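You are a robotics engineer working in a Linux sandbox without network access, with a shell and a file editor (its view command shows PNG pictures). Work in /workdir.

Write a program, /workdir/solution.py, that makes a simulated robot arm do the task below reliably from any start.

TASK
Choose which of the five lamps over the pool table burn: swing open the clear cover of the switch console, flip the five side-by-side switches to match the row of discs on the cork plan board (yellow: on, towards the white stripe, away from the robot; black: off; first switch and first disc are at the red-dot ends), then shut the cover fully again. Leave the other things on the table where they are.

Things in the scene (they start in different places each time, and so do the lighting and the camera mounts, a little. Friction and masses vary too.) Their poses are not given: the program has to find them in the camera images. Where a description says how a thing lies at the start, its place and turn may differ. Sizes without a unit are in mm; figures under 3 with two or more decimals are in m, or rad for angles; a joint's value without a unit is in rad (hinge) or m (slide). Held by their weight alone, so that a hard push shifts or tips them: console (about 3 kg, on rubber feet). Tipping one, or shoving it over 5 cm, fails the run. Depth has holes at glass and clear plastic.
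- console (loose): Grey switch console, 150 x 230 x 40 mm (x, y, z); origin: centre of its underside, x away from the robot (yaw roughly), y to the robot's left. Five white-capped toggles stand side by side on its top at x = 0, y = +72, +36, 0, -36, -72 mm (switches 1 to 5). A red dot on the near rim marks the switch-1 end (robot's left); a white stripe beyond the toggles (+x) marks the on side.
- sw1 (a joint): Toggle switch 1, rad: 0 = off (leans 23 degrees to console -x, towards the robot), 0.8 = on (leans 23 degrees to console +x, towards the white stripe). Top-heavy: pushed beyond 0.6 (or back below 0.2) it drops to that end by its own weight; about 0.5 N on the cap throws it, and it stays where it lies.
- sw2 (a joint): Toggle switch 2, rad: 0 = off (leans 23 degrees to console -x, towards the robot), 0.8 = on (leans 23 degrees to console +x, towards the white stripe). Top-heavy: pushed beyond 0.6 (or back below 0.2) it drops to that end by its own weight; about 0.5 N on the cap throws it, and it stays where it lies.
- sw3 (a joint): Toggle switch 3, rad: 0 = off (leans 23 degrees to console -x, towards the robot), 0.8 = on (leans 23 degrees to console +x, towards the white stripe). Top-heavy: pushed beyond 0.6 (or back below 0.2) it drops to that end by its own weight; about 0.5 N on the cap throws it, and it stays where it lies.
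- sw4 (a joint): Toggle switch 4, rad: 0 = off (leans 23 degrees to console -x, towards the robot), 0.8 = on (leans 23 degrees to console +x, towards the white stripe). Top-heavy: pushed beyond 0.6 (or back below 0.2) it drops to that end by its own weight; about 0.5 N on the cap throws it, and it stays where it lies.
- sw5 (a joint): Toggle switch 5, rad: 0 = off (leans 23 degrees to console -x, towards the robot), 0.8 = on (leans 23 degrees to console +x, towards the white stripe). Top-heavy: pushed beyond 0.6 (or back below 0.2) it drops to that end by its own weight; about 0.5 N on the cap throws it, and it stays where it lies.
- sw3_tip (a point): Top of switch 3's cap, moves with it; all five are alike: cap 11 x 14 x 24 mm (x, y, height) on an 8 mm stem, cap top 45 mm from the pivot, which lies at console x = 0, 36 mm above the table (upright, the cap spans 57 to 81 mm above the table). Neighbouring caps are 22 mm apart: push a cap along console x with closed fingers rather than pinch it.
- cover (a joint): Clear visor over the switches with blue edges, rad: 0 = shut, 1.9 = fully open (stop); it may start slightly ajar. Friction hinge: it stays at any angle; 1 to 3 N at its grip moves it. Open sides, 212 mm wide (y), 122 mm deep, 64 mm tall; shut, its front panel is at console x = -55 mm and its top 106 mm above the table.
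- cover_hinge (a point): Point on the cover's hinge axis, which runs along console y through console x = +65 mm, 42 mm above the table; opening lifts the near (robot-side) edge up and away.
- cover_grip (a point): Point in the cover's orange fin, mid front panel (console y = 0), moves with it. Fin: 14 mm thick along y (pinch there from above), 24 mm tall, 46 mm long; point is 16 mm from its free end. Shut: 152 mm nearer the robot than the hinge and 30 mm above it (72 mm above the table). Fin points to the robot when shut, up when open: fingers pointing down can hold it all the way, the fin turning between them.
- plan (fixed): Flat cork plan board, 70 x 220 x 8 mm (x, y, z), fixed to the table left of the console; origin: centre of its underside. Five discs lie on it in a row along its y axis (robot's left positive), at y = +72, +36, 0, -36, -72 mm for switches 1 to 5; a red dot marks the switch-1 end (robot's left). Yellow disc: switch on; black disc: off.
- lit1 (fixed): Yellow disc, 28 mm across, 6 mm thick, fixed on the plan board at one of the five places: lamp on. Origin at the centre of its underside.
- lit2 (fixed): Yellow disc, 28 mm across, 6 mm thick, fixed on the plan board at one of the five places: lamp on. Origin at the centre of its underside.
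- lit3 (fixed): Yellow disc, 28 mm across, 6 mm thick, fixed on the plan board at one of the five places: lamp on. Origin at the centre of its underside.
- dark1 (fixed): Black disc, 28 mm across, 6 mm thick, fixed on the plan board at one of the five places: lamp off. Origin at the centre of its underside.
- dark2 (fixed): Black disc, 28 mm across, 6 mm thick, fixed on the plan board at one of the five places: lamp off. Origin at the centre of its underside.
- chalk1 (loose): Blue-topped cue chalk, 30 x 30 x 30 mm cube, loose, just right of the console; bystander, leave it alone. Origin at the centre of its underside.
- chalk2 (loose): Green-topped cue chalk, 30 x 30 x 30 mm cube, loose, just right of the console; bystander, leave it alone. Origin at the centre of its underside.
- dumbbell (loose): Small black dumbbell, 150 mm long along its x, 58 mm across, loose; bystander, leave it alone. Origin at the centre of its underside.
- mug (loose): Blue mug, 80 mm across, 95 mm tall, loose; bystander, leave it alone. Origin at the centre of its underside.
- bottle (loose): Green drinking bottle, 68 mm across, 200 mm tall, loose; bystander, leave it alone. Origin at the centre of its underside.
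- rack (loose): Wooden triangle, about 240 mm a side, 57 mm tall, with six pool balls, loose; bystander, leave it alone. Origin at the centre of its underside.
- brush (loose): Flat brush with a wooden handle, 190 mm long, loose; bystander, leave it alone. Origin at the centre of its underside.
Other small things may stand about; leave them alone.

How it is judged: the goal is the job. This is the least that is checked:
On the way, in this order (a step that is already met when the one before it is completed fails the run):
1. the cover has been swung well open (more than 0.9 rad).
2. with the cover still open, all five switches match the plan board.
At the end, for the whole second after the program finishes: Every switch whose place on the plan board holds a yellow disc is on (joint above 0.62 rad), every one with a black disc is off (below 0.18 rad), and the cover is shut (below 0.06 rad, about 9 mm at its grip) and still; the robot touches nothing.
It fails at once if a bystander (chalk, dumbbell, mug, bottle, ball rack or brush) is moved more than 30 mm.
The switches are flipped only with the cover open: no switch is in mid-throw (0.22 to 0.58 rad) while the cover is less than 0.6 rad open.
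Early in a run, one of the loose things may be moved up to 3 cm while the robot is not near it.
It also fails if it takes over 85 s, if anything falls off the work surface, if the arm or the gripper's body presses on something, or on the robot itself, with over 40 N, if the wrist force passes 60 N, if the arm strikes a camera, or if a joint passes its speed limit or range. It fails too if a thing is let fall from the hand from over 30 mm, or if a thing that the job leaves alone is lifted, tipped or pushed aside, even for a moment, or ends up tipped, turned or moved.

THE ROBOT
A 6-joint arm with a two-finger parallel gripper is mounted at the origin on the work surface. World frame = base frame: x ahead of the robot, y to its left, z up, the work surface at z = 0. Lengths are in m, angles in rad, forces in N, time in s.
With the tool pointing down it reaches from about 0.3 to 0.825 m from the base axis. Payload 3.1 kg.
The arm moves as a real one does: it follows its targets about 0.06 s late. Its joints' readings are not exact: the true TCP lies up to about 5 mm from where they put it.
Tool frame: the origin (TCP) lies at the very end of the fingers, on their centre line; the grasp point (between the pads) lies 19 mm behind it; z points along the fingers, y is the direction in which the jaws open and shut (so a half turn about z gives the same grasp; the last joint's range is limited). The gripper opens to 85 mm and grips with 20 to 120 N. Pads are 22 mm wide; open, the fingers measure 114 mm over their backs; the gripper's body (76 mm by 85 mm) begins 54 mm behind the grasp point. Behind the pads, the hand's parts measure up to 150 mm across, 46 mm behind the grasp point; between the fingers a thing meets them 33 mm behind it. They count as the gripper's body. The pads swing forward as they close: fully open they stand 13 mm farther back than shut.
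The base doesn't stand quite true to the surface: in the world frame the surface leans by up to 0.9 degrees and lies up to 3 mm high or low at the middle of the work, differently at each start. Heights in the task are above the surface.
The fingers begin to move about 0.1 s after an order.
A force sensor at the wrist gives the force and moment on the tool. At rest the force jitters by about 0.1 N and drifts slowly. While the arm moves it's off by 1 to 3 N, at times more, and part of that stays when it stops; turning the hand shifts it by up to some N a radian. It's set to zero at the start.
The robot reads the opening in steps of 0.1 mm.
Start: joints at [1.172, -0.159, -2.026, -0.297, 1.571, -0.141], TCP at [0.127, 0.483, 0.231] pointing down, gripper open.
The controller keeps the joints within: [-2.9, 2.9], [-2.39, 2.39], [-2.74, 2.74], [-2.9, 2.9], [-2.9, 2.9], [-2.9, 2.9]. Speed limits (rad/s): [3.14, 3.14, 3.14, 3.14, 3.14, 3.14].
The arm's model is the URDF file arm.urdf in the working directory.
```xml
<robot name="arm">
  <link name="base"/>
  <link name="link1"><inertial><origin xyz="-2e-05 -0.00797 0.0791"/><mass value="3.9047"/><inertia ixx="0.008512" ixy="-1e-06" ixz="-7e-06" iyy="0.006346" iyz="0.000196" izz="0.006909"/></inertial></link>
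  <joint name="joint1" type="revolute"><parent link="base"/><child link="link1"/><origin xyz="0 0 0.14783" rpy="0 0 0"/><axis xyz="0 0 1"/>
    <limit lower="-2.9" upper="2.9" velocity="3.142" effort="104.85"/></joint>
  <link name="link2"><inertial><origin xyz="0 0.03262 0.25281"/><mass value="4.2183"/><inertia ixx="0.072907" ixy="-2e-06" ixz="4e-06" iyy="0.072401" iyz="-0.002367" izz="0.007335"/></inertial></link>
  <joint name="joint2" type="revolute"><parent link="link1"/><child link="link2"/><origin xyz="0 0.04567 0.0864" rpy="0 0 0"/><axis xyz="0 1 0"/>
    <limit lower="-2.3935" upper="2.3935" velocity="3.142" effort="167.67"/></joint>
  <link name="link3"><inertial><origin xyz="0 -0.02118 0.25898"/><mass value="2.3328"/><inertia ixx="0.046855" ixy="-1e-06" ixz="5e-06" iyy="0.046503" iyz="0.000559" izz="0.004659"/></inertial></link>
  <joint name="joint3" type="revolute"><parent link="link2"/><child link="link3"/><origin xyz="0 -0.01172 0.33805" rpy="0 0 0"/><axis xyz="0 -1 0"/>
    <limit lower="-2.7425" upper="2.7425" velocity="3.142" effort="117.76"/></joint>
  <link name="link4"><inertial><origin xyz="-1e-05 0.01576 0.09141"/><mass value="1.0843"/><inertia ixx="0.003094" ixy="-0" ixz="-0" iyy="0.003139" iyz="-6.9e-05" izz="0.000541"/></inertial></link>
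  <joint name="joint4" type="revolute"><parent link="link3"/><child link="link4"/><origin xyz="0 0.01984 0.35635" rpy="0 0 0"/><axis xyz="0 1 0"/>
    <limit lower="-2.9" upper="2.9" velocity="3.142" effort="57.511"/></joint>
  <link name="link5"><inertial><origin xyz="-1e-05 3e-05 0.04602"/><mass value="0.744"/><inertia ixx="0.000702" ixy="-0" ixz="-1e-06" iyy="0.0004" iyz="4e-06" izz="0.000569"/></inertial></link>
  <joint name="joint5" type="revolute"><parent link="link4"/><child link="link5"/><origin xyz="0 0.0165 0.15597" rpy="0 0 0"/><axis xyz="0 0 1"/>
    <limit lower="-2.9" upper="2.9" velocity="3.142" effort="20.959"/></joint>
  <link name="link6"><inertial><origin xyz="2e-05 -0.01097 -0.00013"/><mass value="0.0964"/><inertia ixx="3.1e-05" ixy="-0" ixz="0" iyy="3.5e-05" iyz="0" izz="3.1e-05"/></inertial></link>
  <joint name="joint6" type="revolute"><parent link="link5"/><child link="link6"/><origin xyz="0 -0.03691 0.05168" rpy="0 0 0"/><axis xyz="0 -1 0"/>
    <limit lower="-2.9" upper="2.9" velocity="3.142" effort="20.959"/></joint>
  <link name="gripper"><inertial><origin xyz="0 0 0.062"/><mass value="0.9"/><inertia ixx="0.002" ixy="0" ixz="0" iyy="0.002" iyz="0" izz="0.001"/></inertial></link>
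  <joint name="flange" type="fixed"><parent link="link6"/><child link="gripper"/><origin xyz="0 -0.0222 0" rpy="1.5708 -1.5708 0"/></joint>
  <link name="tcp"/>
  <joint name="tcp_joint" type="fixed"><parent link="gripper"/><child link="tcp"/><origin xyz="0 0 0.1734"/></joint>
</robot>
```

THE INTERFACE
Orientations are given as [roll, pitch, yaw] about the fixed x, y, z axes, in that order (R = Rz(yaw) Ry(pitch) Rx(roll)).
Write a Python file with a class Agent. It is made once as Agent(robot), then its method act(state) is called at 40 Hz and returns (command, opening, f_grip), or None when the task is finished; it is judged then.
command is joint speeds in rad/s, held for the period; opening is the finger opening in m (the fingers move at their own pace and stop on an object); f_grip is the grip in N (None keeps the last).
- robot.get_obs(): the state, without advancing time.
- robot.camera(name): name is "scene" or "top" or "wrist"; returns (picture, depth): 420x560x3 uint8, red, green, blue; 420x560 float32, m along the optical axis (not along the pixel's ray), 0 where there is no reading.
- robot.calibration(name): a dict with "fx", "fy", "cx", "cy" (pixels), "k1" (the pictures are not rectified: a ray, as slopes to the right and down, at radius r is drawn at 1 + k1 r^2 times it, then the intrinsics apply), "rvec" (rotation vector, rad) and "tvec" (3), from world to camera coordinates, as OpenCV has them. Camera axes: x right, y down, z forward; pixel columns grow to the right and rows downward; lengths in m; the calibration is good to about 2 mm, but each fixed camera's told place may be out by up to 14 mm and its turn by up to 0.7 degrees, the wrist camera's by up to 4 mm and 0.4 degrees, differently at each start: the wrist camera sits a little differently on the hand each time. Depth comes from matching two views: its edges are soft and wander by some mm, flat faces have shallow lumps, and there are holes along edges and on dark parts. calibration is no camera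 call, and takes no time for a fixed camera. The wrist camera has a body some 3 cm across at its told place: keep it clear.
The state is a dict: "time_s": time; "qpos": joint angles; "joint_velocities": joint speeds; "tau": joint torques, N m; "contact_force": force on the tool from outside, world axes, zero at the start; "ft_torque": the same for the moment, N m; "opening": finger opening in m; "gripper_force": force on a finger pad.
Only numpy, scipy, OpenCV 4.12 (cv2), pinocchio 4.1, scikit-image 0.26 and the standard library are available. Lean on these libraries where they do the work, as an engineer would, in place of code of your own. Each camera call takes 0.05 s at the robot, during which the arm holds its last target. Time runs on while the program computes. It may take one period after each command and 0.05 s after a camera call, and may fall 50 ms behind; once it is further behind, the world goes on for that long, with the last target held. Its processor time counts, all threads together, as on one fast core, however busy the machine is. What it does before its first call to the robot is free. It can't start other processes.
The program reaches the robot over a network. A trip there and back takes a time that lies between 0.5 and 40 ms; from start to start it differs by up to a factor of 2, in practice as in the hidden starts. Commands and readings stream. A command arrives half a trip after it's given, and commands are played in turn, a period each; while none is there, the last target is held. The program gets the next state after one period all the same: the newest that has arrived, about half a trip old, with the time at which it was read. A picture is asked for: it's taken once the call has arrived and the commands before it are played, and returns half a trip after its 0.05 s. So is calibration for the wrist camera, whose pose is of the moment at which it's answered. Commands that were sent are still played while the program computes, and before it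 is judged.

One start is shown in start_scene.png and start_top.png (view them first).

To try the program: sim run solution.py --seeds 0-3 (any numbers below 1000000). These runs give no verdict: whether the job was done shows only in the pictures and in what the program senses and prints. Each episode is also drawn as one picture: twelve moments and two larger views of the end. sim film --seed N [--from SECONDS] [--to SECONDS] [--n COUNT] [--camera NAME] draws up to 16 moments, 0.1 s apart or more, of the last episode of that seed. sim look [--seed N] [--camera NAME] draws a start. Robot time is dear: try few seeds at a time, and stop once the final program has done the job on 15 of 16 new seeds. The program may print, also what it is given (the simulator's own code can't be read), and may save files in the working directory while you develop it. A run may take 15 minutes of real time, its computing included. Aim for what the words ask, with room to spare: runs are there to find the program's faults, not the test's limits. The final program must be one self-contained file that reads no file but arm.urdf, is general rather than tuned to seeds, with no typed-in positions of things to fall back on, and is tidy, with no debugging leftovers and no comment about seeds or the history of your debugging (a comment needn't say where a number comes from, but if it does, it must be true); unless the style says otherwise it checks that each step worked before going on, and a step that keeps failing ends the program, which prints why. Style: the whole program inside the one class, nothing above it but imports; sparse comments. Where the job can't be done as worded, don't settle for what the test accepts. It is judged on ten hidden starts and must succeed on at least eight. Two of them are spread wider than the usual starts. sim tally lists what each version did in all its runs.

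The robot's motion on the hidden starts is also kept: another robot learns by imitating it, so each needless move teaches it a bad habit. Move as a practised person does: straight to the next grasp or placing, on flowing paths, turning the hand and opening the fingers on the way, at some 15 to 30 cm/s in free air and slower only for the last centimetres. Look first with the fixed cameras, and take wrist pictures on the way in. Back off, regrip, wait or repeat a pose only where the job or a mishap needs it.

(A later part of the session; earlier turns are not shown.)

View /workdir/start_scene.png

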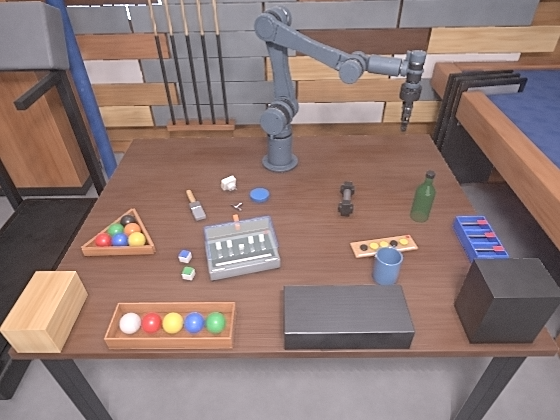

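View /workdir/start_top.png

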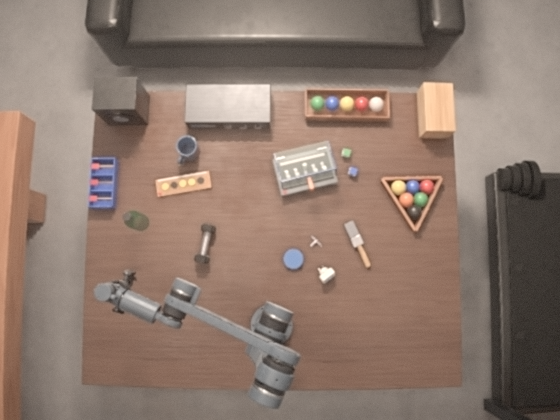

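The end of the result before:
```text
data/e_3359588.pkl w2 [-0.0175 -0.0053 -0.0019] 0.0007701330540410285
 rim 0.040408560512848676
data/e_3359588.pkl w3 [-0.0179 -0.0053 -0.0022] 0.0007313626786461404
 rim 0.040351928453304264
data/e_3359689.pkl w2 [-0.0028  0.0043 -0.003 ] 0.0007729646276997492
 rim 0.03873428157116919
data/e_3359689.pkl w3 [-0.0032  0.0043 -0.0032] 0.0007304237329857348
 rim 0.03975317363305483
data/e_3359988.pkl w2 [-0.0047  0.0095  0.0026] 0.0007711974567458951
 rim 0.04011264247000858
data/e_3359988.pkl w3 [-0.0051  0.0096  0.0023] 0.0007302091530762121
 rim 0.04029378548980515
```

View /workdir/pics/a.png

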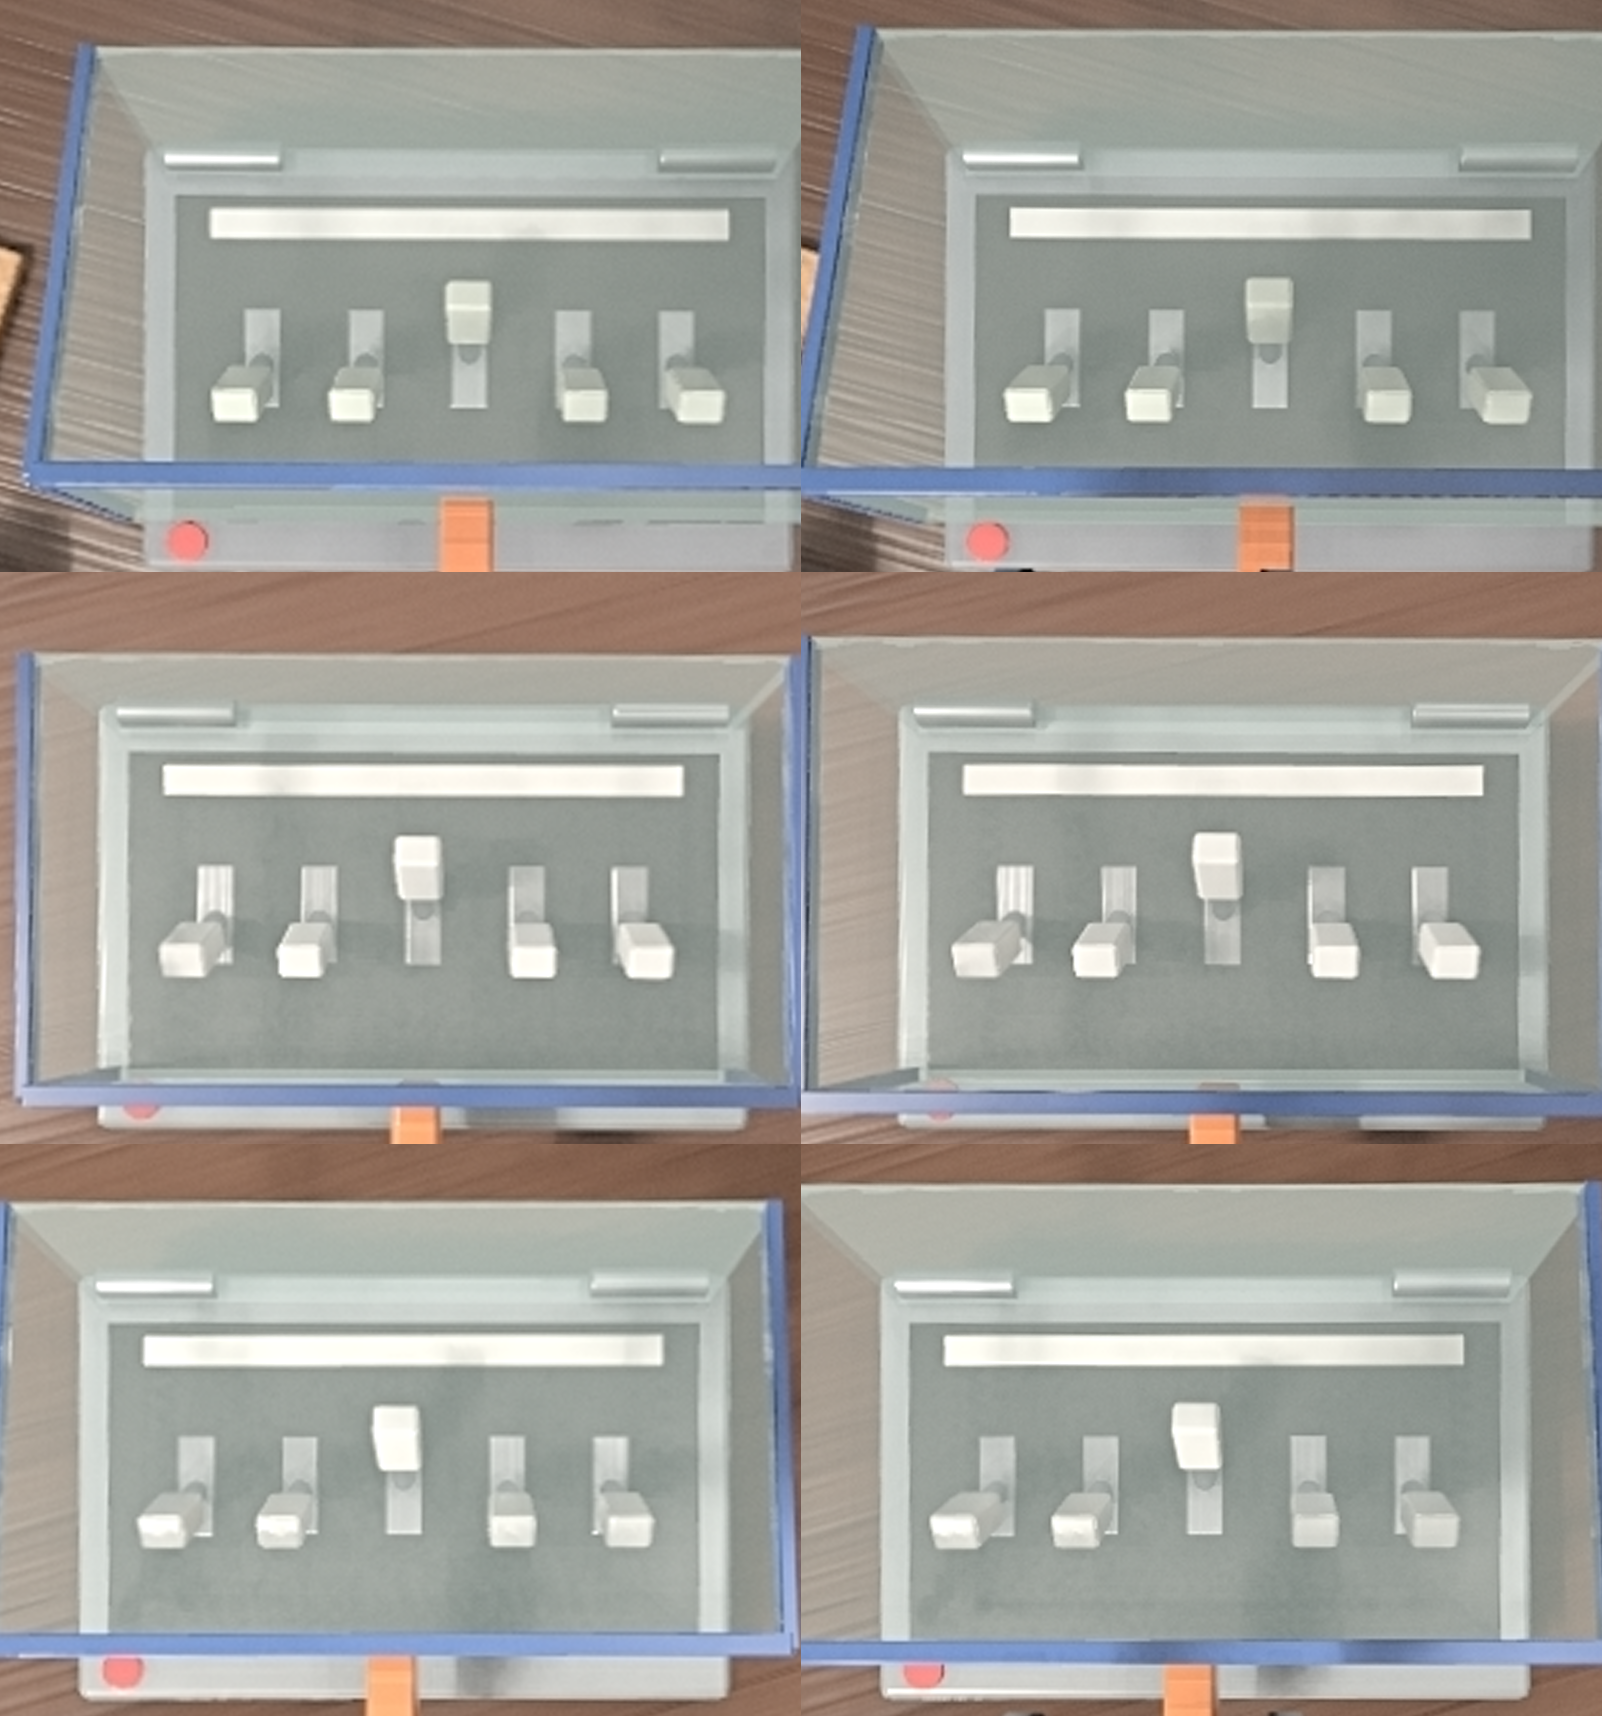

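```bash
cd /workdir; cat > dev/tips.py <<'E'
import pickle,glob,cv2,numpy as np,pinocchio as pin
np.set_printoptions(precision=4,suppress=True,linewidth=200)
m=pin.buildModelFromUrdf('arm.urdf');da=m.createData();f=m.getFrameId('tcp')
def fk(q):
    pin.framesForwardKinematics(m,da,q);return da.oMf[f].copy()
out=[];o2=[]
for k in ['w0','w2']:
  can=np.full((500,1800,3),255,np.uint8)
  row=[]
  for fn,col in zip(sorted(glob.glob('data/e_*')),[(255,0,0),(0,160,0),(0,0,255)]):
    D=pickle.load(open(fn,'rb'))
    d=D[k];c=d['c'];R=cv2.Rodrigues(c['rvec'])[0];K=np.array([[c['fx'],0,c['cx']],[0,c['fy'],c['cy']],[0,0,1]]);dist=np.array([c['k1'],0,0,0])
    v,u=np.mgrid[:420,:560]
    p=cv2.undistortPoints(np.stack([u,v],-1).reshape(-1,1,2).astype(float),K,dist).reshape(420,560,2)
    P=(np.dstack([p,np.ones((420,560))])*d['dp'][...,None]-c['tvec'])@R
    T=fk(d['e']['qpos']);Q=(P[d['dp']>0]-T.translation)@T.rotation*1000
    Q=Q[(Q[:,2]>-55)&(Q[:,2]<10)]
    for x,y,z in Q:
        cv2.circle(can,(int(550+y*8),int(60-z*8)),1,col,-1)
        if z>-40:cv2.circle(can,(int(1300+(y>0)*300+x*8),int(60-z*8)),1,col,-1)
    h=cv2.applyColorMap(np.clip((d['dp']-.1)/.08*255,0,255).astype(np.uint8),cv2.COLORMAP_TURBO);h[d['dp']==0]=0
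    row.append(cv2.resize(np.vstack([d['im'][235:310,80:380,::-1],h[235:310,80:380]]),None,fx=2,fy=2,interpolation=cv2.INTER_NEAREST))
  for y in range(-60,61,10): cv2.line(can,(550+y*8,0),(550+y*8,500),(0,0,0) if y==0 else (200,200,200))
  for z in range(-50,1,10): cv2.line(can,(0,60-z*8),(1800,60-z*8),(200,200,200))
  for x in [-11,0,11]:
    for o in [1300,1600]: cv2.line(can,(o+x*8,0),(o+x*8,500),(200,200,200))
  out+=[can,np.hstack(row)]
cv2.imwrite('pics/a.png',np.vstack(out))
E
python3 dev/tips.py
```

View /workdir/pics/a.png

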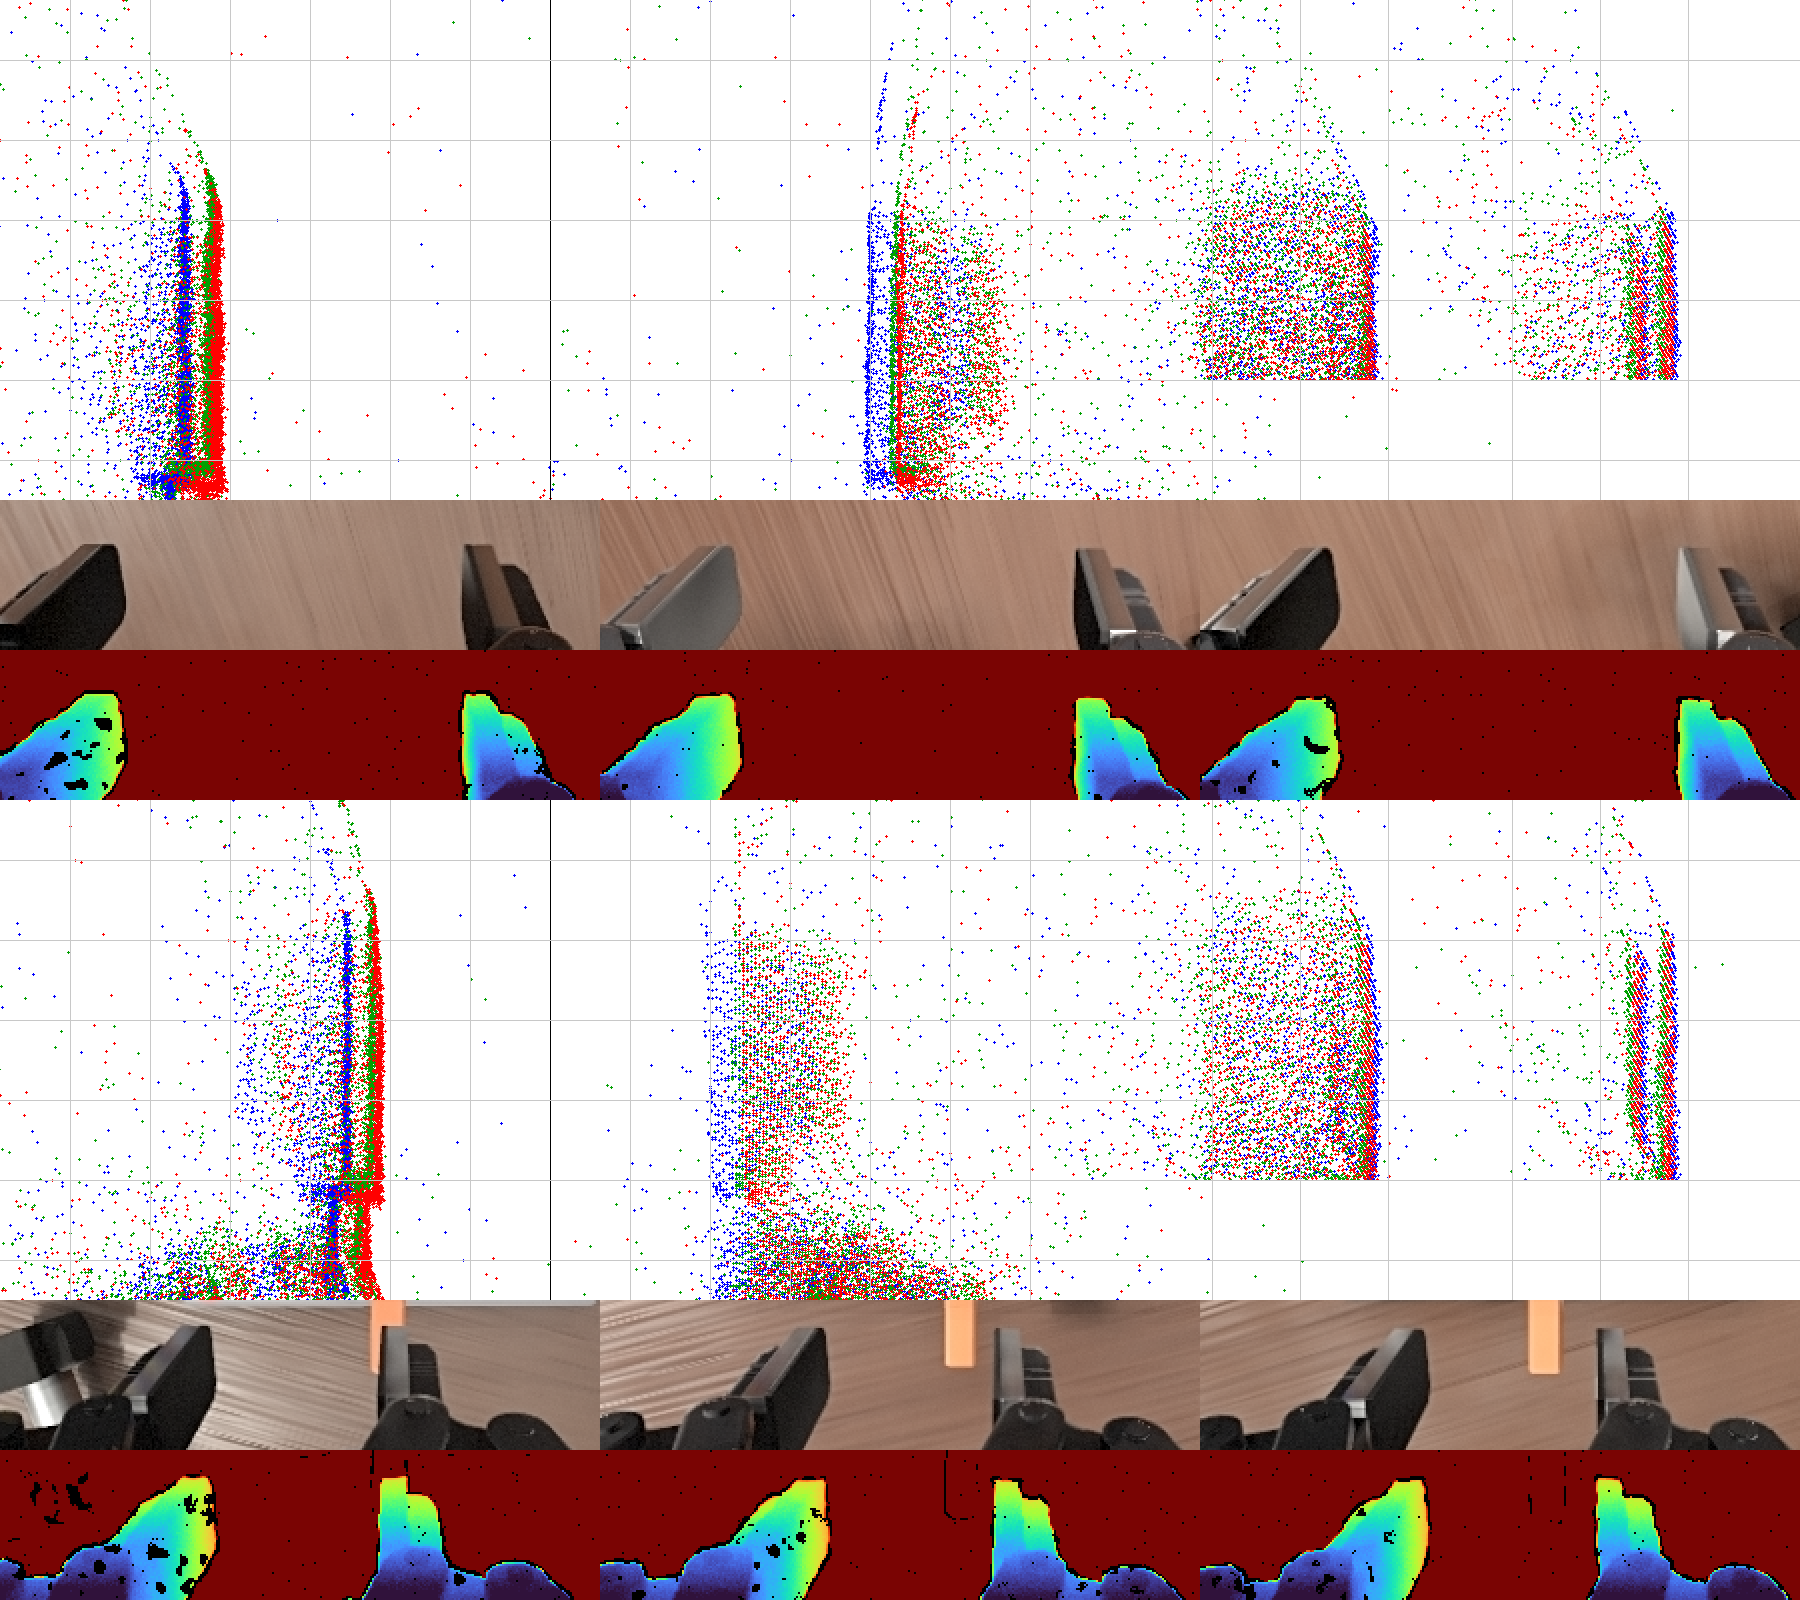

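```bash
cd /workdir; cat > solution.py <<'E'
import itertools
from collections import deque
from types import SimpleNamespace

import cv2
import numpy as np
import pinocchio as pin
from scipy import ndimage
from scipy.optimize import least_squares


class Agent:
    """Opens the console's cover, sets the switches to the plan board, shuts the cover.

    Lengths are in m. Waypoints are TCP positions in the console's frame.
    """

    DT = 0.025
    LAG_STEPS = 3
    FAST, SWING, NEAR, SLOW = 0.27, 0.18, 0.15, 0.07
    TRIES = 3
    TIME_LIMIT = 80.0

    # The hand leans towards the robot, which keeps its body and camera off the open cover.
    LEAN = 0.2
    GRASP_DEPTH = 0.019
    STRADDLE = 0.042
    GRIP_FORCE = 20.0

    ROW = np.array([0.072, 0.036, 0.0, -0.036, -0.072])
    HINGE = np.array([0.065, 0.0, 0.042])
    GRIP = np.array([-0.152, 0.0, 0.030])
    OPEN_ANGLE = 1.8
    PANEL_Z = 0.0412
    LANE_X = -0.045
    HOP_Z = 0.098

    class Failure(Exception):
        pass

    def __init__(self, robot):
        self.robot = robot
        self.model = pin.buildModelFromUrdf("arm.urdf")
        self.data = self.model.createData()
        self.tcp = self.model.getFrameId("tcp")
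        self.hand = pin.rpy.rpyToMatrix(np.pi, -self.LEAN, 0.0)
        self.rays = {}
        self.mount_errors = []
        self.steps = self.job()

    def act(self, state):
        self.state = state
        try:
            if state["time_s"] > self.TIME_LIMIT:
                raise self.Failure("out of time")
            speeds = next(self.steps, None)
        except self.Failure as why:
            print("Stopped:", why)
            return None
        return None if speeds is None else (speeds, self.opening, self.GRIP_FORCE)

    # ---- the job ----

    def job(self):
        self.q = np.array(self.state["qpos"])
        self.sent = deque([self.q] * self.LAG_STEPS, maxlen=self.LAG_STEPS)
        self.opening = self.STRADDLE
        self.survey()
        self.look("wrist", calibrate=True)

        here = self.position()
        lookout = np.array([-0.085, 0.0, 0.17])
        crest = np.r_[0.3 * here[:2] + 0.7 * lookout[:2], here[2]]
        yield from self.move([(crest, self.FAST), (lookout, self.FAST)], blend=0.5)
        view = yield from self.inspect(calibrate=True)
        first = self.flip_order(self.switches_under_cover(view), 0.0)[:1]

        yield from self.open_cover(self.cover_angle(view))
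        yield from self.set_switches(self.ROW[first[0]] if first else 0.0)
        yield from self.shut_cover()
        print("Done: switches", self.plan.tolist(), "(1 on, -1 off), cover shut.")

    def open_cover(self, angle):
        for _ in range(self.TRIES):
            if (yield from self.pinch_fin(angle)):
                yield from self.move(self.arc(angle, self.OPEN_ANGLE), holding=True)
                reached = np.linalg.norm(self.position() - self.at_fin(self.OPEN_ANGLE)) < 0.01
                if reached and self.holds_fin():
                    yield from self.release()
                    return
            print("The cover did not come open; looking again.")
            angle = yield from self.stand_back()
        raise self.Failure("could not open the cover")

    def set_switches(self, first_y):
        yield from self.move([(self.at_fin(self.OPEN_ANGLE) + [-0.025, 0, 0.018], self.NEAR),
                              ([0.065, 0, 0.182], self.FAST),
                              ([self.LANE_X, first_y, self.HOP_Z], self.FAST)], shut_after=1)
        for attempt in range(self.TRIES + 1):
            states = self.switches_in_depth((yield from self.inspect()))
            order = self.flip_order(states, self.position()[1])
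            if not order:
                return
            if attempt == self.TRIES:
                raise self.Failure(f"switches {[i + 1 for i in order]} do not match the plan")
            if attempt:
                print("Flipping again:", [i + 1 for i in order])
            way = []
            for i, following in zip(order, order[1:] + [None]):
                yield from self.flip(i, way, 0.002 * attempt)
                way = self.way_out(i, following, states)
                states[i] = self.plan[i]
            yield from self.move(way)

    def flip_order(self, states, y):
        wrong = [int(i) for i in np.flatnonzero(states != self.plan)]
        if wrong and abs(self.ROW[wrong[-1]] - y) < abs(self.ROW[wrong[0]] - y):
            wrong.reverse()
        return wrong

    def flip(self, i, way, extra):
        """A stroke ends between the toggle's tipping point and its stop."""
        y, side = self.ROW[i], self.plan[i]
        if side > 0:
            if not way and np.linalg.norm(self.position()[:2] - [self.LANE_X, y]) > 0.01:
                way = [([self.LANE_X, y, self.HOP_Z], self.NEAR)]
            stroke = [([self.LANE_X, y, 0.070], self.NEAR), ([-0.0053 + extra, y, 0.070], self.SLOW)]
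        else:
            # Rising with the cap keeps it from jamming under the leaning fingers.
            stroke = [([0.047, y, self.HOP_Z + 0.003], self.NEAR), ([0.047, y, 0.062], self.NEAR),
                      ([0.024, y, 0.071], self.SLOW), ([0.0058 - extra, y, 0.073], self.SLOW)]
        yield from self.move(way + stroke, touch=[side, 0, 0])

    def way_out(self, i, following, states):
        y = self.ROW[i]
        if self.plan[i] > 0 and following is not None and self.plan[following] > 0:
            return [([self.LANE_X, y, 0.070], self.NEAR)]
        way = [([-0.015 * self.plan[i], y, self.HOP_Z], self.NEAR)]
        if following is None:
            return way + [([-0.032, 0.7 * y, self.HOP_Z + 0.012], self.NEAR)]
        if self.plan[following] > 0:
            way.append(([self.LANE_X, self.ROW[following], self.HOP_Z], self.NEAR))
        return way

    def shut_cover(self):
        angle, way = self.OPEN_ANGLE, [([0.055, 0, 0.185], self.FAST)]
        for _ in range(self.TRIES):
            if (yield from self.pinch_fin(angle, way)):
                seat = [(self.at_fin(-0.04), 0.03)]
                yield from self.move(self.arc(angle, 0.05) + seat, holding=True, touch=[0, 0, -1])
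            if self.holds_fin() and self.position()[2] < 0.07:
                yield from self.release()
                yield from self.move([([-0.095, 0, 0.15], self.FAST)])
                angle = self.cover_angle((yield from self.inspect()))
            else:
                angle = yield from self.stand_back()
            if angle < 0.03:
                return
            print(f"The cover is still {angle:.2f} rad open.")
            way = []
        raise self.Failure("could not shut the cover")

    def at_fin(self, angle):
        grip = self.HINGE + pin.rpy.rpyToMatrix(0.0, angle, 0.0) @ self.GRIP
        return grip + self.GRASP_DEPTH * self.hand[:, 2]

    def arc(self, start, end):
        return [(self.at_fin(a), self.SWING) for a in np.linspace(start, end, 30)]

    def pinch_fin(self, angle, way=()):
        self.opening = self.STRADDLE
        goal, back = self.at_fin(angle), -self.hand[:, 2]
        rise = 0.05 if angle < 1.2 else 0.022
        yield from self.move([*way, (goal + rise * back, self.FAST),
                              (goal + 0.015 * back, self.NEAR), (goal, self.SLOW)])
        self.opening = 0.0
        yield from self.wait(1.0, lambda: self.state["gripper_force"] > 0.5 * self.GRIP_FORCE)
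        return self.holds_fin()

    def holds_fin(self):
        return 0.010 < self.state["opening"] < 0.018

    def release(self):
        self.opening = self.STRADDLE
        yield from self.wait(1.0, lambda: self.state["opening"] > 0.017)

    def stand_back(self):
        yield from self.release()
        yield from self.move([(self.position() - 0.04 * self.hand[:, 2], self.NEAR),
                              ([self.position()[0] - 0.02, 0, 0.24], self.FAST),
                              ([-0.06, 0, 0.24], self.FAST)])
        return self.cover_angle((yield from self.inspect()))

    def inspect(self, calibrate=False):
        for _ in range(self.TRIES):
            yield from self.wait(0.4, lambda: np.abs(self.state["joint_velocities"]).max() < 0.03)
            view = self.look("wrist", calibrate)
            if self.locate_console(view):
                return view
            yield from self.wait(0.2)
        raise self.Failure("the wrist camera cannot make out the console")

    # ---- motion ----

    def pose(self, q):
        pin.framesForwardKinematics(self.model, self.data, q)
        return self.data.oMf[self.tcp].copy()

    def position(self):
        return self.console.actInv(self.pose(self.state["qpos"]).translation)

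    def force(self):
        return self.console.rotation.T @ self.state["contact_force"]

    def solve(self, point, rotation):
        q = self.q
        for _ in range(2):
            now = self.pose(q)
            jacobian = pin.computeFrameJacobian(self.model, self.data, q, self.tcp, pin.LOCAL_WORLD_ALIGNED)
            q = q + np.linalg.solve(jacobian, np.r_[point - now.translation, pin.log3(rotation @ now.rotation.T)])
        return q

    def command(self, q, gain=4.0):
        """Feed-forward speeds, plus feedback at low speed to take up the joints' friction."""
        speeds = (q - self.q) / self.DT
        if np.abs(speeds).max() > 2.5:
            raise self.Failure("the console is out of comfortable reach")
        error = self.sent[0] - self.state["qpos"]
        self.q = q
        self.sent.append(q)
        return speeds + gain * error / (1 + (np.abs(speeds).max() / 0.5) ** 2)

    def wait(self, seconds, until=lambda: False):
        for _ in range(round(seconds / self.DT)):
            if until():
                return
            yield self.command(self.q, gain=0.0)

    def move(self, way, blend=0.25, holding=False, touch=None, shut_after=None):
        """Follows (point, speed) pairs with rounded corners. A push along `touch` ends on contact."""
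        start = self.console.actInv(self.pose(self.q))
        points = np.array([start.translation] + [p for p, _ in way])
        spans = np.linalg.norm(np.diff(points, axis=0), axis=1) / [v for _, v in way]
        times = np.r_[0, np.cumsum(spans + 1e-6)]
        half = round(blend / self.DT / 2)
        clock = np.arange(-half, times[-1] / self.DT + half + 1) * self.DT
        knots = np.c_[points, times / times[-1]]
        path = np.column_stack([np.interp(clock, times, column) for column in knots.T])
        window = np.hanning(2 * half + 3)[1:-1]
        path = ndimage.convolve1d(path, window / window.sum(), axis=0, mode="nearest")
        turn = pin.log3(self.hand @ start.rotation.T)

        rest = self.force()
        recent = deque([rest], maxlen=12)
        for t, row in zip(clock[1:], path[1:]):
            if np.linalg.norm(self.force() - rest) > 25:
                raise self.Failure("the hand ran into something")
            if touch is not None and t > times[-2] and (np.median(recent, axis=0) - self.force()) @ touch > 5:
                return
            recent.append(self.force())
            if shut_after is not None and t > times[shut_after + 1]:
                self.opening = 0.0
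            rotation = self.console.rotation @ pin.exp3(row[3] * turn) @ start.rotation
            yield self.command(self.solve(self.console.act(row[:3]), rotation), 0.0 if holding else 4.0)
        if touch is not None and not holding:
            for _ in range(16):
                if (points[-1] - self.position()) @ touch < 0.0007 or (rest - self.force()) @ touch > 5:
                    return
                yield self.command(self.q)

    # ---- cameras ----

    def look(self, name, calibrate=False):
        image, depth = self.robot.camera(name)
        c = self.robot.calibration(name)
        if name not in self.rays:
            v, u = np.indices(depth.shape, dtype=np.float32)
            x, y = (u - c["cx"]) / c["fx"], (v - c["cy"]) / c["fy"]
            r2, scale = x * x + y * y, 1.0
            for _ in range(5):
                scale = 1 / (1 + c["k1"] * r2 * scale ** 2)
            self.rays[name] = np.dstack([x * scale, y * scale, np.ones_like(x)]).astype(np.float32)
        pose = pin.SE3(cv2.Rodrigues(np.array(c["rvec"], float))[0], np.array(c["tvec"], float)).inverse()
        view = SimpleNamespace(image=image, depth=depth, lens=c, pose=pose, rays=self.rays[name])
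        if name == "wrist":
            state = self.robot.get_obs()
            tool = self.pose(state["qpos"])
            if calibrate:
                self.mount_errors.append(self.mount_error(self.cloud(view, tool), state["opening"]))
            error = np.ma.masked_invalid(self.mount_errors).mean(axis=0).filled(0.0)
            view.pose = pin.SE3(pose.rotation, pose.translation - tool.rotation @ error)
            view.tool = tool
        return view

    @staticmethod
    def cloud(view, frame, step=1):
        depth = view.depth[::step, ::step]
        seen = depth > 0
        camera = frame.actInv(view.pose)
        return (view.rays[::step, ::step][seen] * depth[seen, None]) @ camera.rotation.T + camera.translation

    @staticmethod
    def sample(view, channel, frame, points):
        """The channel's values where the points, given in the frame, appear in the picture."""
        to_camera, c = view.pose.actInv(frame), view.lens
        p = points @ to_camera.rotation.T + to_camera.translation
        slopes = p[..., :2] / p[..., 2:]
        slopes *= 1 + c["k1"] * (slopes ** 2).sum(axis=-1, keepdims=True)
        pixels = (slopes * [c["fx"], c["fy"]] + [c["cx"], c["cy"]]).astype(np.float32)
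        return cv2.remap(channel, pixels, None, cv2.INTER_LINEAR, borderMode=cv2.BORDER_REPLICATE)

    @staticmethod
    def pixels_at_height(view, mask, height):
        rays = view.rays[mask] @ view.pose.rotation.T
        eye = view.pose.translation
        return eye + rays * ((height - eye[2]) / rays[:, 2:])

    @staticmethod
    def grid(xs, ys, z):
        return np.stack(np.broadcast_arrays(xs[:, None], ys[None, :], z), axis=-1)

    @staticmethod
    def shifted(frame, x, y, yaw):
        return frame * pin.SE3(pin.rpy.rpyToMatrix(0.0, 0.0, yaw), np.array([x, y, 0.0]))

    @staticmethod
    def mount_error(cloud, opening):
        """How far the pads appear from where they are, in the tool frame; NaN on an axis not seen."""
        def middle(values):
            return np.median(values) if len(values) >= 10 else np.nan

        half = opening / 2
        pad_end = np.sqrt(0.05715 ** 2 - (half - 0.006) ** 2) - 0.0568 - 0.0375
        x, y, z = cloud[(np.abs(cloud[:, 2] - pad_end - 0.01) < 0.018) & (np.abs(cloud[:, 0]) < 0.017)].T
        shaft = z > pad_end + 0.007
        dy = middle(y[shaft & (np.abs(x) < 0.005) & (np.abs(y + half) < 0.006)]) + half
        across = np.abs(np.abs(y - np.nan_to_num(dy)) - half - 0.004) < 0.002
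        dx = middle(x[shaft & across & (x > 0.004)]) - 0.011
        inside = np.abs(x - np.nan_to_num(dx) - 0.0085) < 0.0015
        dz = middle(z[~shaft & across & inside]) - pad_end
        return [dx, dy, dz]

    def survey(self):
        self.console = self.plan = None
        for name in ("top", "scene") * self.TRIES:
            view = self.look(name)
            if self.console is None and name == "top":
                self.console = self.find_console(view)
            if self.plan is None:
                self.plan = self.read_plan(view)
            if self.console is not None and self.plan is not None:
                return
        raise self.Failure("cannot find the " + ("console" if self.console is None else "plan board's discs"))

    def find_console(self, view):
        """The clear cover leaves a hole of its own size in the depth picture."""
        holes = cv2.morphologyEx((view.depth == 0).astype(np.uint8), cv2.MORPH_OPEN, np.ones((9, 9), np.uint8))
        count, labels = cv2.connectedComponents(holes)
        best, least = None, 0.07
        for label in range(1, count):
            points = self.pixels_at_height(view, labels == label, 0.106)[:, :2]
            centre = points.mean(axis=0)
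            spread, axes = np.linalg.eigh(np.cov(points.T))
            misfit = np.abs(np.sqrt(12 * np.abs(spread)) - [0.122, 0.212]).sum()
            if misfit < least and centre[0] > 0 and np.linalg.norm(centre) < 0.9:
                ahead = axes[:, 0] * np.sign(axes[:, 0] @ centre)
                best, least = self.shifted(pin.SE3.Identity(), *centre, np.arctan2(ahead[1], ahead[0])), misfit
        return best

    def read_plan(self, view):
        """1 for yellow and -1 for black, from the robot's left; None if no row of five stands out."""
        light, red, yellow = cv2.split(cv2.cvtColor(view.image, cv2.COLOR_RGB2LAB).astype(np.float32) - 128)
        tone = yellow + 0.12 * light
        count, labels, stats, _ = cv2.connectedComponentsWithStats(((yellow > 25) & (red < 0.2 * yellow)).astype(np.uint8))
        spots = []
        for label in np.flatnonzero((stats[:, 4] > 10) & (stats[:, 4] < 150)):
            spots.append(self.pixels_at_height(view, labels == label, 0.014).mean(axis=0)[:2])
        discs = self.grid(np.array([0.0]), self.ROW, 0.014)[0]
        probes = discs + np.array([[0, 0, 0], [-0.024, 0, 0], [0.018, 0.016, 0], [0.018, -0.016, 0]])[:, None]
        best, clearest = None, 7.0
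        for right, left in itertools.combinations(sorted(spots, key=lambda p: p[1]), 2):
            along = left - right
            places = round(np.linalg.norm(along) / 0.036)
            if not 1 <= places <= 4 or abs(np.linalg.norm(along) - 0.036 * places) > 0.008:
                continue
            row = self.shifted(pin.SE3.Identity(), *(left + right) / 2, np.arctan2(-along[0], along[1]))
            for i in range(5 - places):
                board = self.shifted(row, 0.0, -(self.ROW[i] + self.ROW[i + places]) / 2, 0.0)
                values = self.sample(view, tone, board, probes)
                contrast = values[0] - np.median(values[1:])
                even = np.abs(values[1] - np.median(values[1])).max()
                clarity = np.abs(contrast).min() - even / 2
                if clarity > clearest and (contrast > 0).sum() == 3:
                    best, clearest = np.sign(contrast).astype(int), clarity
        return best

    def level(self, view):
        """The console's frame, set down on the table plane that the depth picture shows."""
        points = self.cloud(view, self.console, 4)
        points = points[np.abs(points[:, 2]) < 0.025]
        if len(points) < 300:
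            return self.console
        basis, plane = np.c_[points[:, :2], np.ones(len(points))], np.r_[0, 0, np.median(points[:, 2])]
        for tolerance in (0.008, 0.004, 0.002, 0.002):
            near = np.abs(basis @ plane - points[:, 2]) < tolerance
            plane = np.linalg.lstsq(basis[near], points[near, 2], rcond=None)[0]
        return self.console * pin.SE3(pin.exp3(np.array([plane[1], -plane[0], 0.0])), np.r_[0, 0, plane[2]])

    def locate_console(self, view):
        """Matches the white stripe and the dark panel coarsely, then fits their edges."""
        grey = cv2.cvtColor(view.image, cv2.COLOR_RGB2GRAY).astype(np.float32)
        frame = self.level(view)

        cell, reach = 0.002, 40
        x, y = np.arange(14, 32)[:, None] * cell, np.abs(np.arange(-55, 56)) * cell
        template = np.where((x > 0.057) | (y > 0.103), 0.35, 0.0) + ((np.abs(x - 0.047) < 0.006) & (y < 0.091))
        area = self.grid(np.arange(14 - reach, 32 + reach) * cell, np.arange(-55 - reach, 56 + reach) * cell, self.PANEL_Z)
        matches = []
        for yaw in np.linspace(-0.18, 0.18, 13):
            turned = self.shifted(frame, 0.0, 0.0, yaw)
            scores = cv2.matchTemplate(self.sample(view, grey, turned, area), template.astype(np.float32), cv2.TM_CCOEFF_NORMED)
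            _, score, _, (column, row) = cv2.minMaxLoc(scores)
            matches.append((score, self.shifted(turned, (row - reach) * cell, (column - reach) * cell, 0.0)))
        frame = max(matches, key=lambda match: match[0])[1]

        # Edge points as x, y and the direction from light to dark.
        edges = [(x, y, n, 0) for y in np.linspace(-0.085, 0.085, 18) for x, n in ((0.052, 1), (0.042, -1))]
        edges += [(x, s * 0.090, 0, s) for x in np.linspace(0.044, 0.050, 5) for s in (1, -1)]
        edges += [(x, s * 0.1025, 0, -s) for x in np.linspace(0.01, 0.05, 5) for s in (1, -1)]
        edges = np.array(edges)
        centres, normals = np.c_[edges[:, :2], np.full(len(edges), self.PANEL_Z)], np.c_[edges[:, 2:], np.zeros(len(edges))]
        basis = np.c_[edges[:, 2:], edges[:, 0] * edges[:, 3] - edges[:, 1] * edges[:, 2]]
        offsets = np.linspace(-0.004, 0.004, 41)
        for _ in range(2):
            profiles = self.sample(view, grey, frame, centres[:, None] + offsets[:, None] * normals[:, None])
            drops = -ndimage.gaussian_filter1d(profiles, 2.5, axis=1, order=1, mode="nearest")
            found = offsets[drops.argmax(axis=1)]
            fit = least_squares(lambda p: basis @ p - found, np.zeros(3), lambda p: basis, loss="soft_l1", f_scale=3e-4)
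            frame = self.shifted(frame, *fit.x)
        good = (np.abs(fit.fun) < 0.001) & (drops.max(axis=1) > 0.7)
        if min(good[edges[:, 2] != 0].mean(), good[edges[:, 3] != 0].mean()) < 0.45:
            return False
        self.console = frame
        return True

    def cover_angle(self, view):
        """Fits the cover's opaque parts, the fin and the blue side edges, to the depth picture."""
        points = self.cloud(view, self.console, 2)
        tool = self.console.actInv(view.tool)
        points = points[(points[:, 2] > 0.05) & ((points - tool.translation) @ tool.rotation[:, 2] > 0.005)] - self.HINGE
        radius, side = np.hypot(points[:, 0], points[:, 2]), np.abs(points[:, 1])
        parts = [(points[(side < 0.005) & (np.abs(radius - 0.152) < 0.022)], (-0.145, 0.030), (0.023, 0.012)),
                 (points[(np.abs(side - 0.104) < 0.003) & (np.abs(radius - 0.105) < 0.035)], (-0.058, 0.030), (0.064, 0.034))]
        if sum(len(part) for part, _, _ in parts) < 20:
            raise self.Failure("the wrist camera cannot see the cover")
        angles = np.arange(-0.03, 1.93, 0.005)[:, None]
        cost = 0.0
        for part, centre, half in parts:
            x, _, z = part[::1 + len(part) // 200].T
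            u, w = x * np.cos(angles) - z * np.sin(angles), x * np.sin(angles) + z * np.cos(angles)
            outside = np.maximum(np.abs(u - centre[0]) - half[0], np.abs(w - centre[1]) - half[1])
            cost = cost + np.minimum(np.abs(outside), 0.004).sum(axis=1)
        return float(np.clip(angles[np.argmin(cost), 0], 0.0, 1.9))

    def switches_under_cover(self, view):
        """1 where a white cap stands out from the dark panel on the on side, else -1."""
        grey = cv2.cvtColor(view.image, cv2.COLOR_RGB2GRAY).astype(np.float32)
        tops = self.grid(np.array([0.019]), self.ROW, 0.077)
        panel = self.grid(np.array([0.034]), self.ROW, self.PANEL_Z)
        ratio = self.sample(view, grey, self.console, tops)[0] / (1 + self.sample(view, grey, self.console, panel)[0])
        return np.where(ratio > 1.15, 1, -1)

    def switches_in_depth(self, view):
        """1 for on, -1 for off, 0 for a switch in mid-throw."""
        x, y, z = self.cloud(view, self.console).T
        high = (np.abs(x) < 0.028) & (z > 0.071) & (z < 0.086)
        tops = [x[high & (np.abs(y - place) < 0.006)] for place in self.ROW]
        if min(map(len, tops)) < 15:
            raise self.Failure("the switches are not in clear view")
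        leans = np.array([np.median(top) for top in tops])
        return np.where(np.abs(leans) > 0.012, np.sign(leans), 0).astype(int)
E
cat > dev/offline.py <<'E'
import sys,pickle,glob,time,numpy as np,pinocchio as pin
sys.path.insert(0,'.')
from solution import Agent
np.set_printoptions(precision=4,suppress=True,linewidth=200)
class Fake:
    def camera(s,n): return s.d['im'],s.d['dp']
    def calibration(s,n): return s.d['c']
    def get_obs(s): return s.d['e']
for fn in sorted(glob.glob('data/e_*')):
    D=pickle.load(open(fn,'rb'));r=Fake();a=Agent(r)
    r.d=D['scene'];print('scene',a.read_plan(a.look('scene')))
    t=time.time();r.d=D['top'];v=a.look('top');print('top',a.read_plan(v));a.console=a.find_console(v);print(a.console.translation,time.time()-t)
    r.d=D['w0'];a.look('wrist',True)
    for k in ['w1','w2','w3','w4']:
        t=time.time();r.d=D[k];v=a.look('wrist',k!='w4');t1=time.time();ok=a.locate_console(v);t2=time.time()
        print(k,ok,a.console.translation,pin.rpy.matrixToRpy(a.console.rotation),a.cover_angle(v),a.switches_under_cover(v),'%.3f %.3f %.3f'%(t1-t,t2-t1,time.time()-t2))
    print(np.array(a.mount_errors)*1000)
E
OMP_NUM_THREADS=1 python3 dev/offline.py
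```

```text
scene None
top [ 1 -1  1 -1  1]
[0.5439 0.1436 0.    ] 0.016782283782958984
w1 True [ 0.5288  0.1114 -0.003 ] [-0.0003  0.018   0.2652] 0.26 [-1 -1  1 -1 -1] 0.007 0.021 0.004
w2 True [ 0.5286  0.1113 -0.0031] [-0.0006  0.0183  0.2649] 0.26 [-1 -1  1 -1 -1] 0.008 0.019 0.003
w3 True [ 0.5287  0.1115 -0.0034] [-0.0005  0.0186  0.2651] 0.255 [-1 -1  1 -1 -1] 0.007 0.019 0.004
w4 True [ 0.5291  0.1111 -0.0029] [-0.0009  0.0179  0.264 ] 0.26 [-1 -1  1 -1 -1] 0.000 0.018 0.004
[[-1.9089 -2.9472 -1.9499]
 [-1.8562 -2.8007 -2.1997]
 [-1.8265 -2.8119 -2.183 ]
 [-1.8863 -2.8086 -2.4242]]
scene None
top [ 1 -1  1 -1  1]
[ 0.5641 -0.1034  0.    ] 0.007092475891113281
w1 True [ 0.5462 -0.1066 -0.0029] [ 0.0036  0.0037 -0.2541] 0.010000000000000009 [-1 -1  1 -1 -1] 0.009 0.019 0.003
w2 True [ 0.5458 -0.1067 -0.0029] [ 0.0035  0.0038 -0.2525] 0.010000000000000009 [-1 -1  1 -1 -1] 0.008 0.019 0.003
w3 True [ 0.546  -0.1062 -0.0032] [ 0.0034  0.0041 -0.2557] 0.015000000000000013 [-1 -1  1 -1 -1] 0.007 0.020 0.004
w4 True [ 0.546  -0.1063 -0.0025] [ 0.003   0.0032 -0.255 ] 0.02500000000000001 [-1 -1  1 -1 -1] 0.000 0.019 0.003
[[-3.1169  0.2006 -0.6137]
 [-3.1353  0.2312 -0.6436]
 [-3.1436  0.3127 -0.5466]
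 [-3.1811  0.2918 -0.894 ]]
scene None
top None
[ 0.5453 -0.0545  0.    ] 0.010113000869750977
w1 True [ 0.5298 -0.0496  0.0006] [ 0.0079  0.0071 -0.2935] 0.11000000000000001 [-1 -1  1 -1 -1] 0.010 0.019 0.004
w2 True [ 0.5296 -0.0497  0.0004] [ 0.0078  0.0071 -0.2932] 0.11000000000000001 [-1 -1  1 -1 -1] 0.010 0.019 0.003
w3 True [ 0.5296 -0.0497  0.0002] [ 0.0078  0.0076 -0.2941] 0.11000000000000001 [-1 -1  1 -1 -1] 0.009 0.019 0.003
w4 True [ 0.5298 -0.05    0.0006] [ 0.0075  0.0066 -0.2934] 0.12000000000000002 [-1 -1  1 -1 -1] 0.000 0.019 0.003
[[-2.3943  1.1596 -2.7143]
 [-2.4381  1.2049 -2.7658]
 [-2.3549  1.1884 -2.9539]
 [-2.3669  1.1777 -2.9089]]
```

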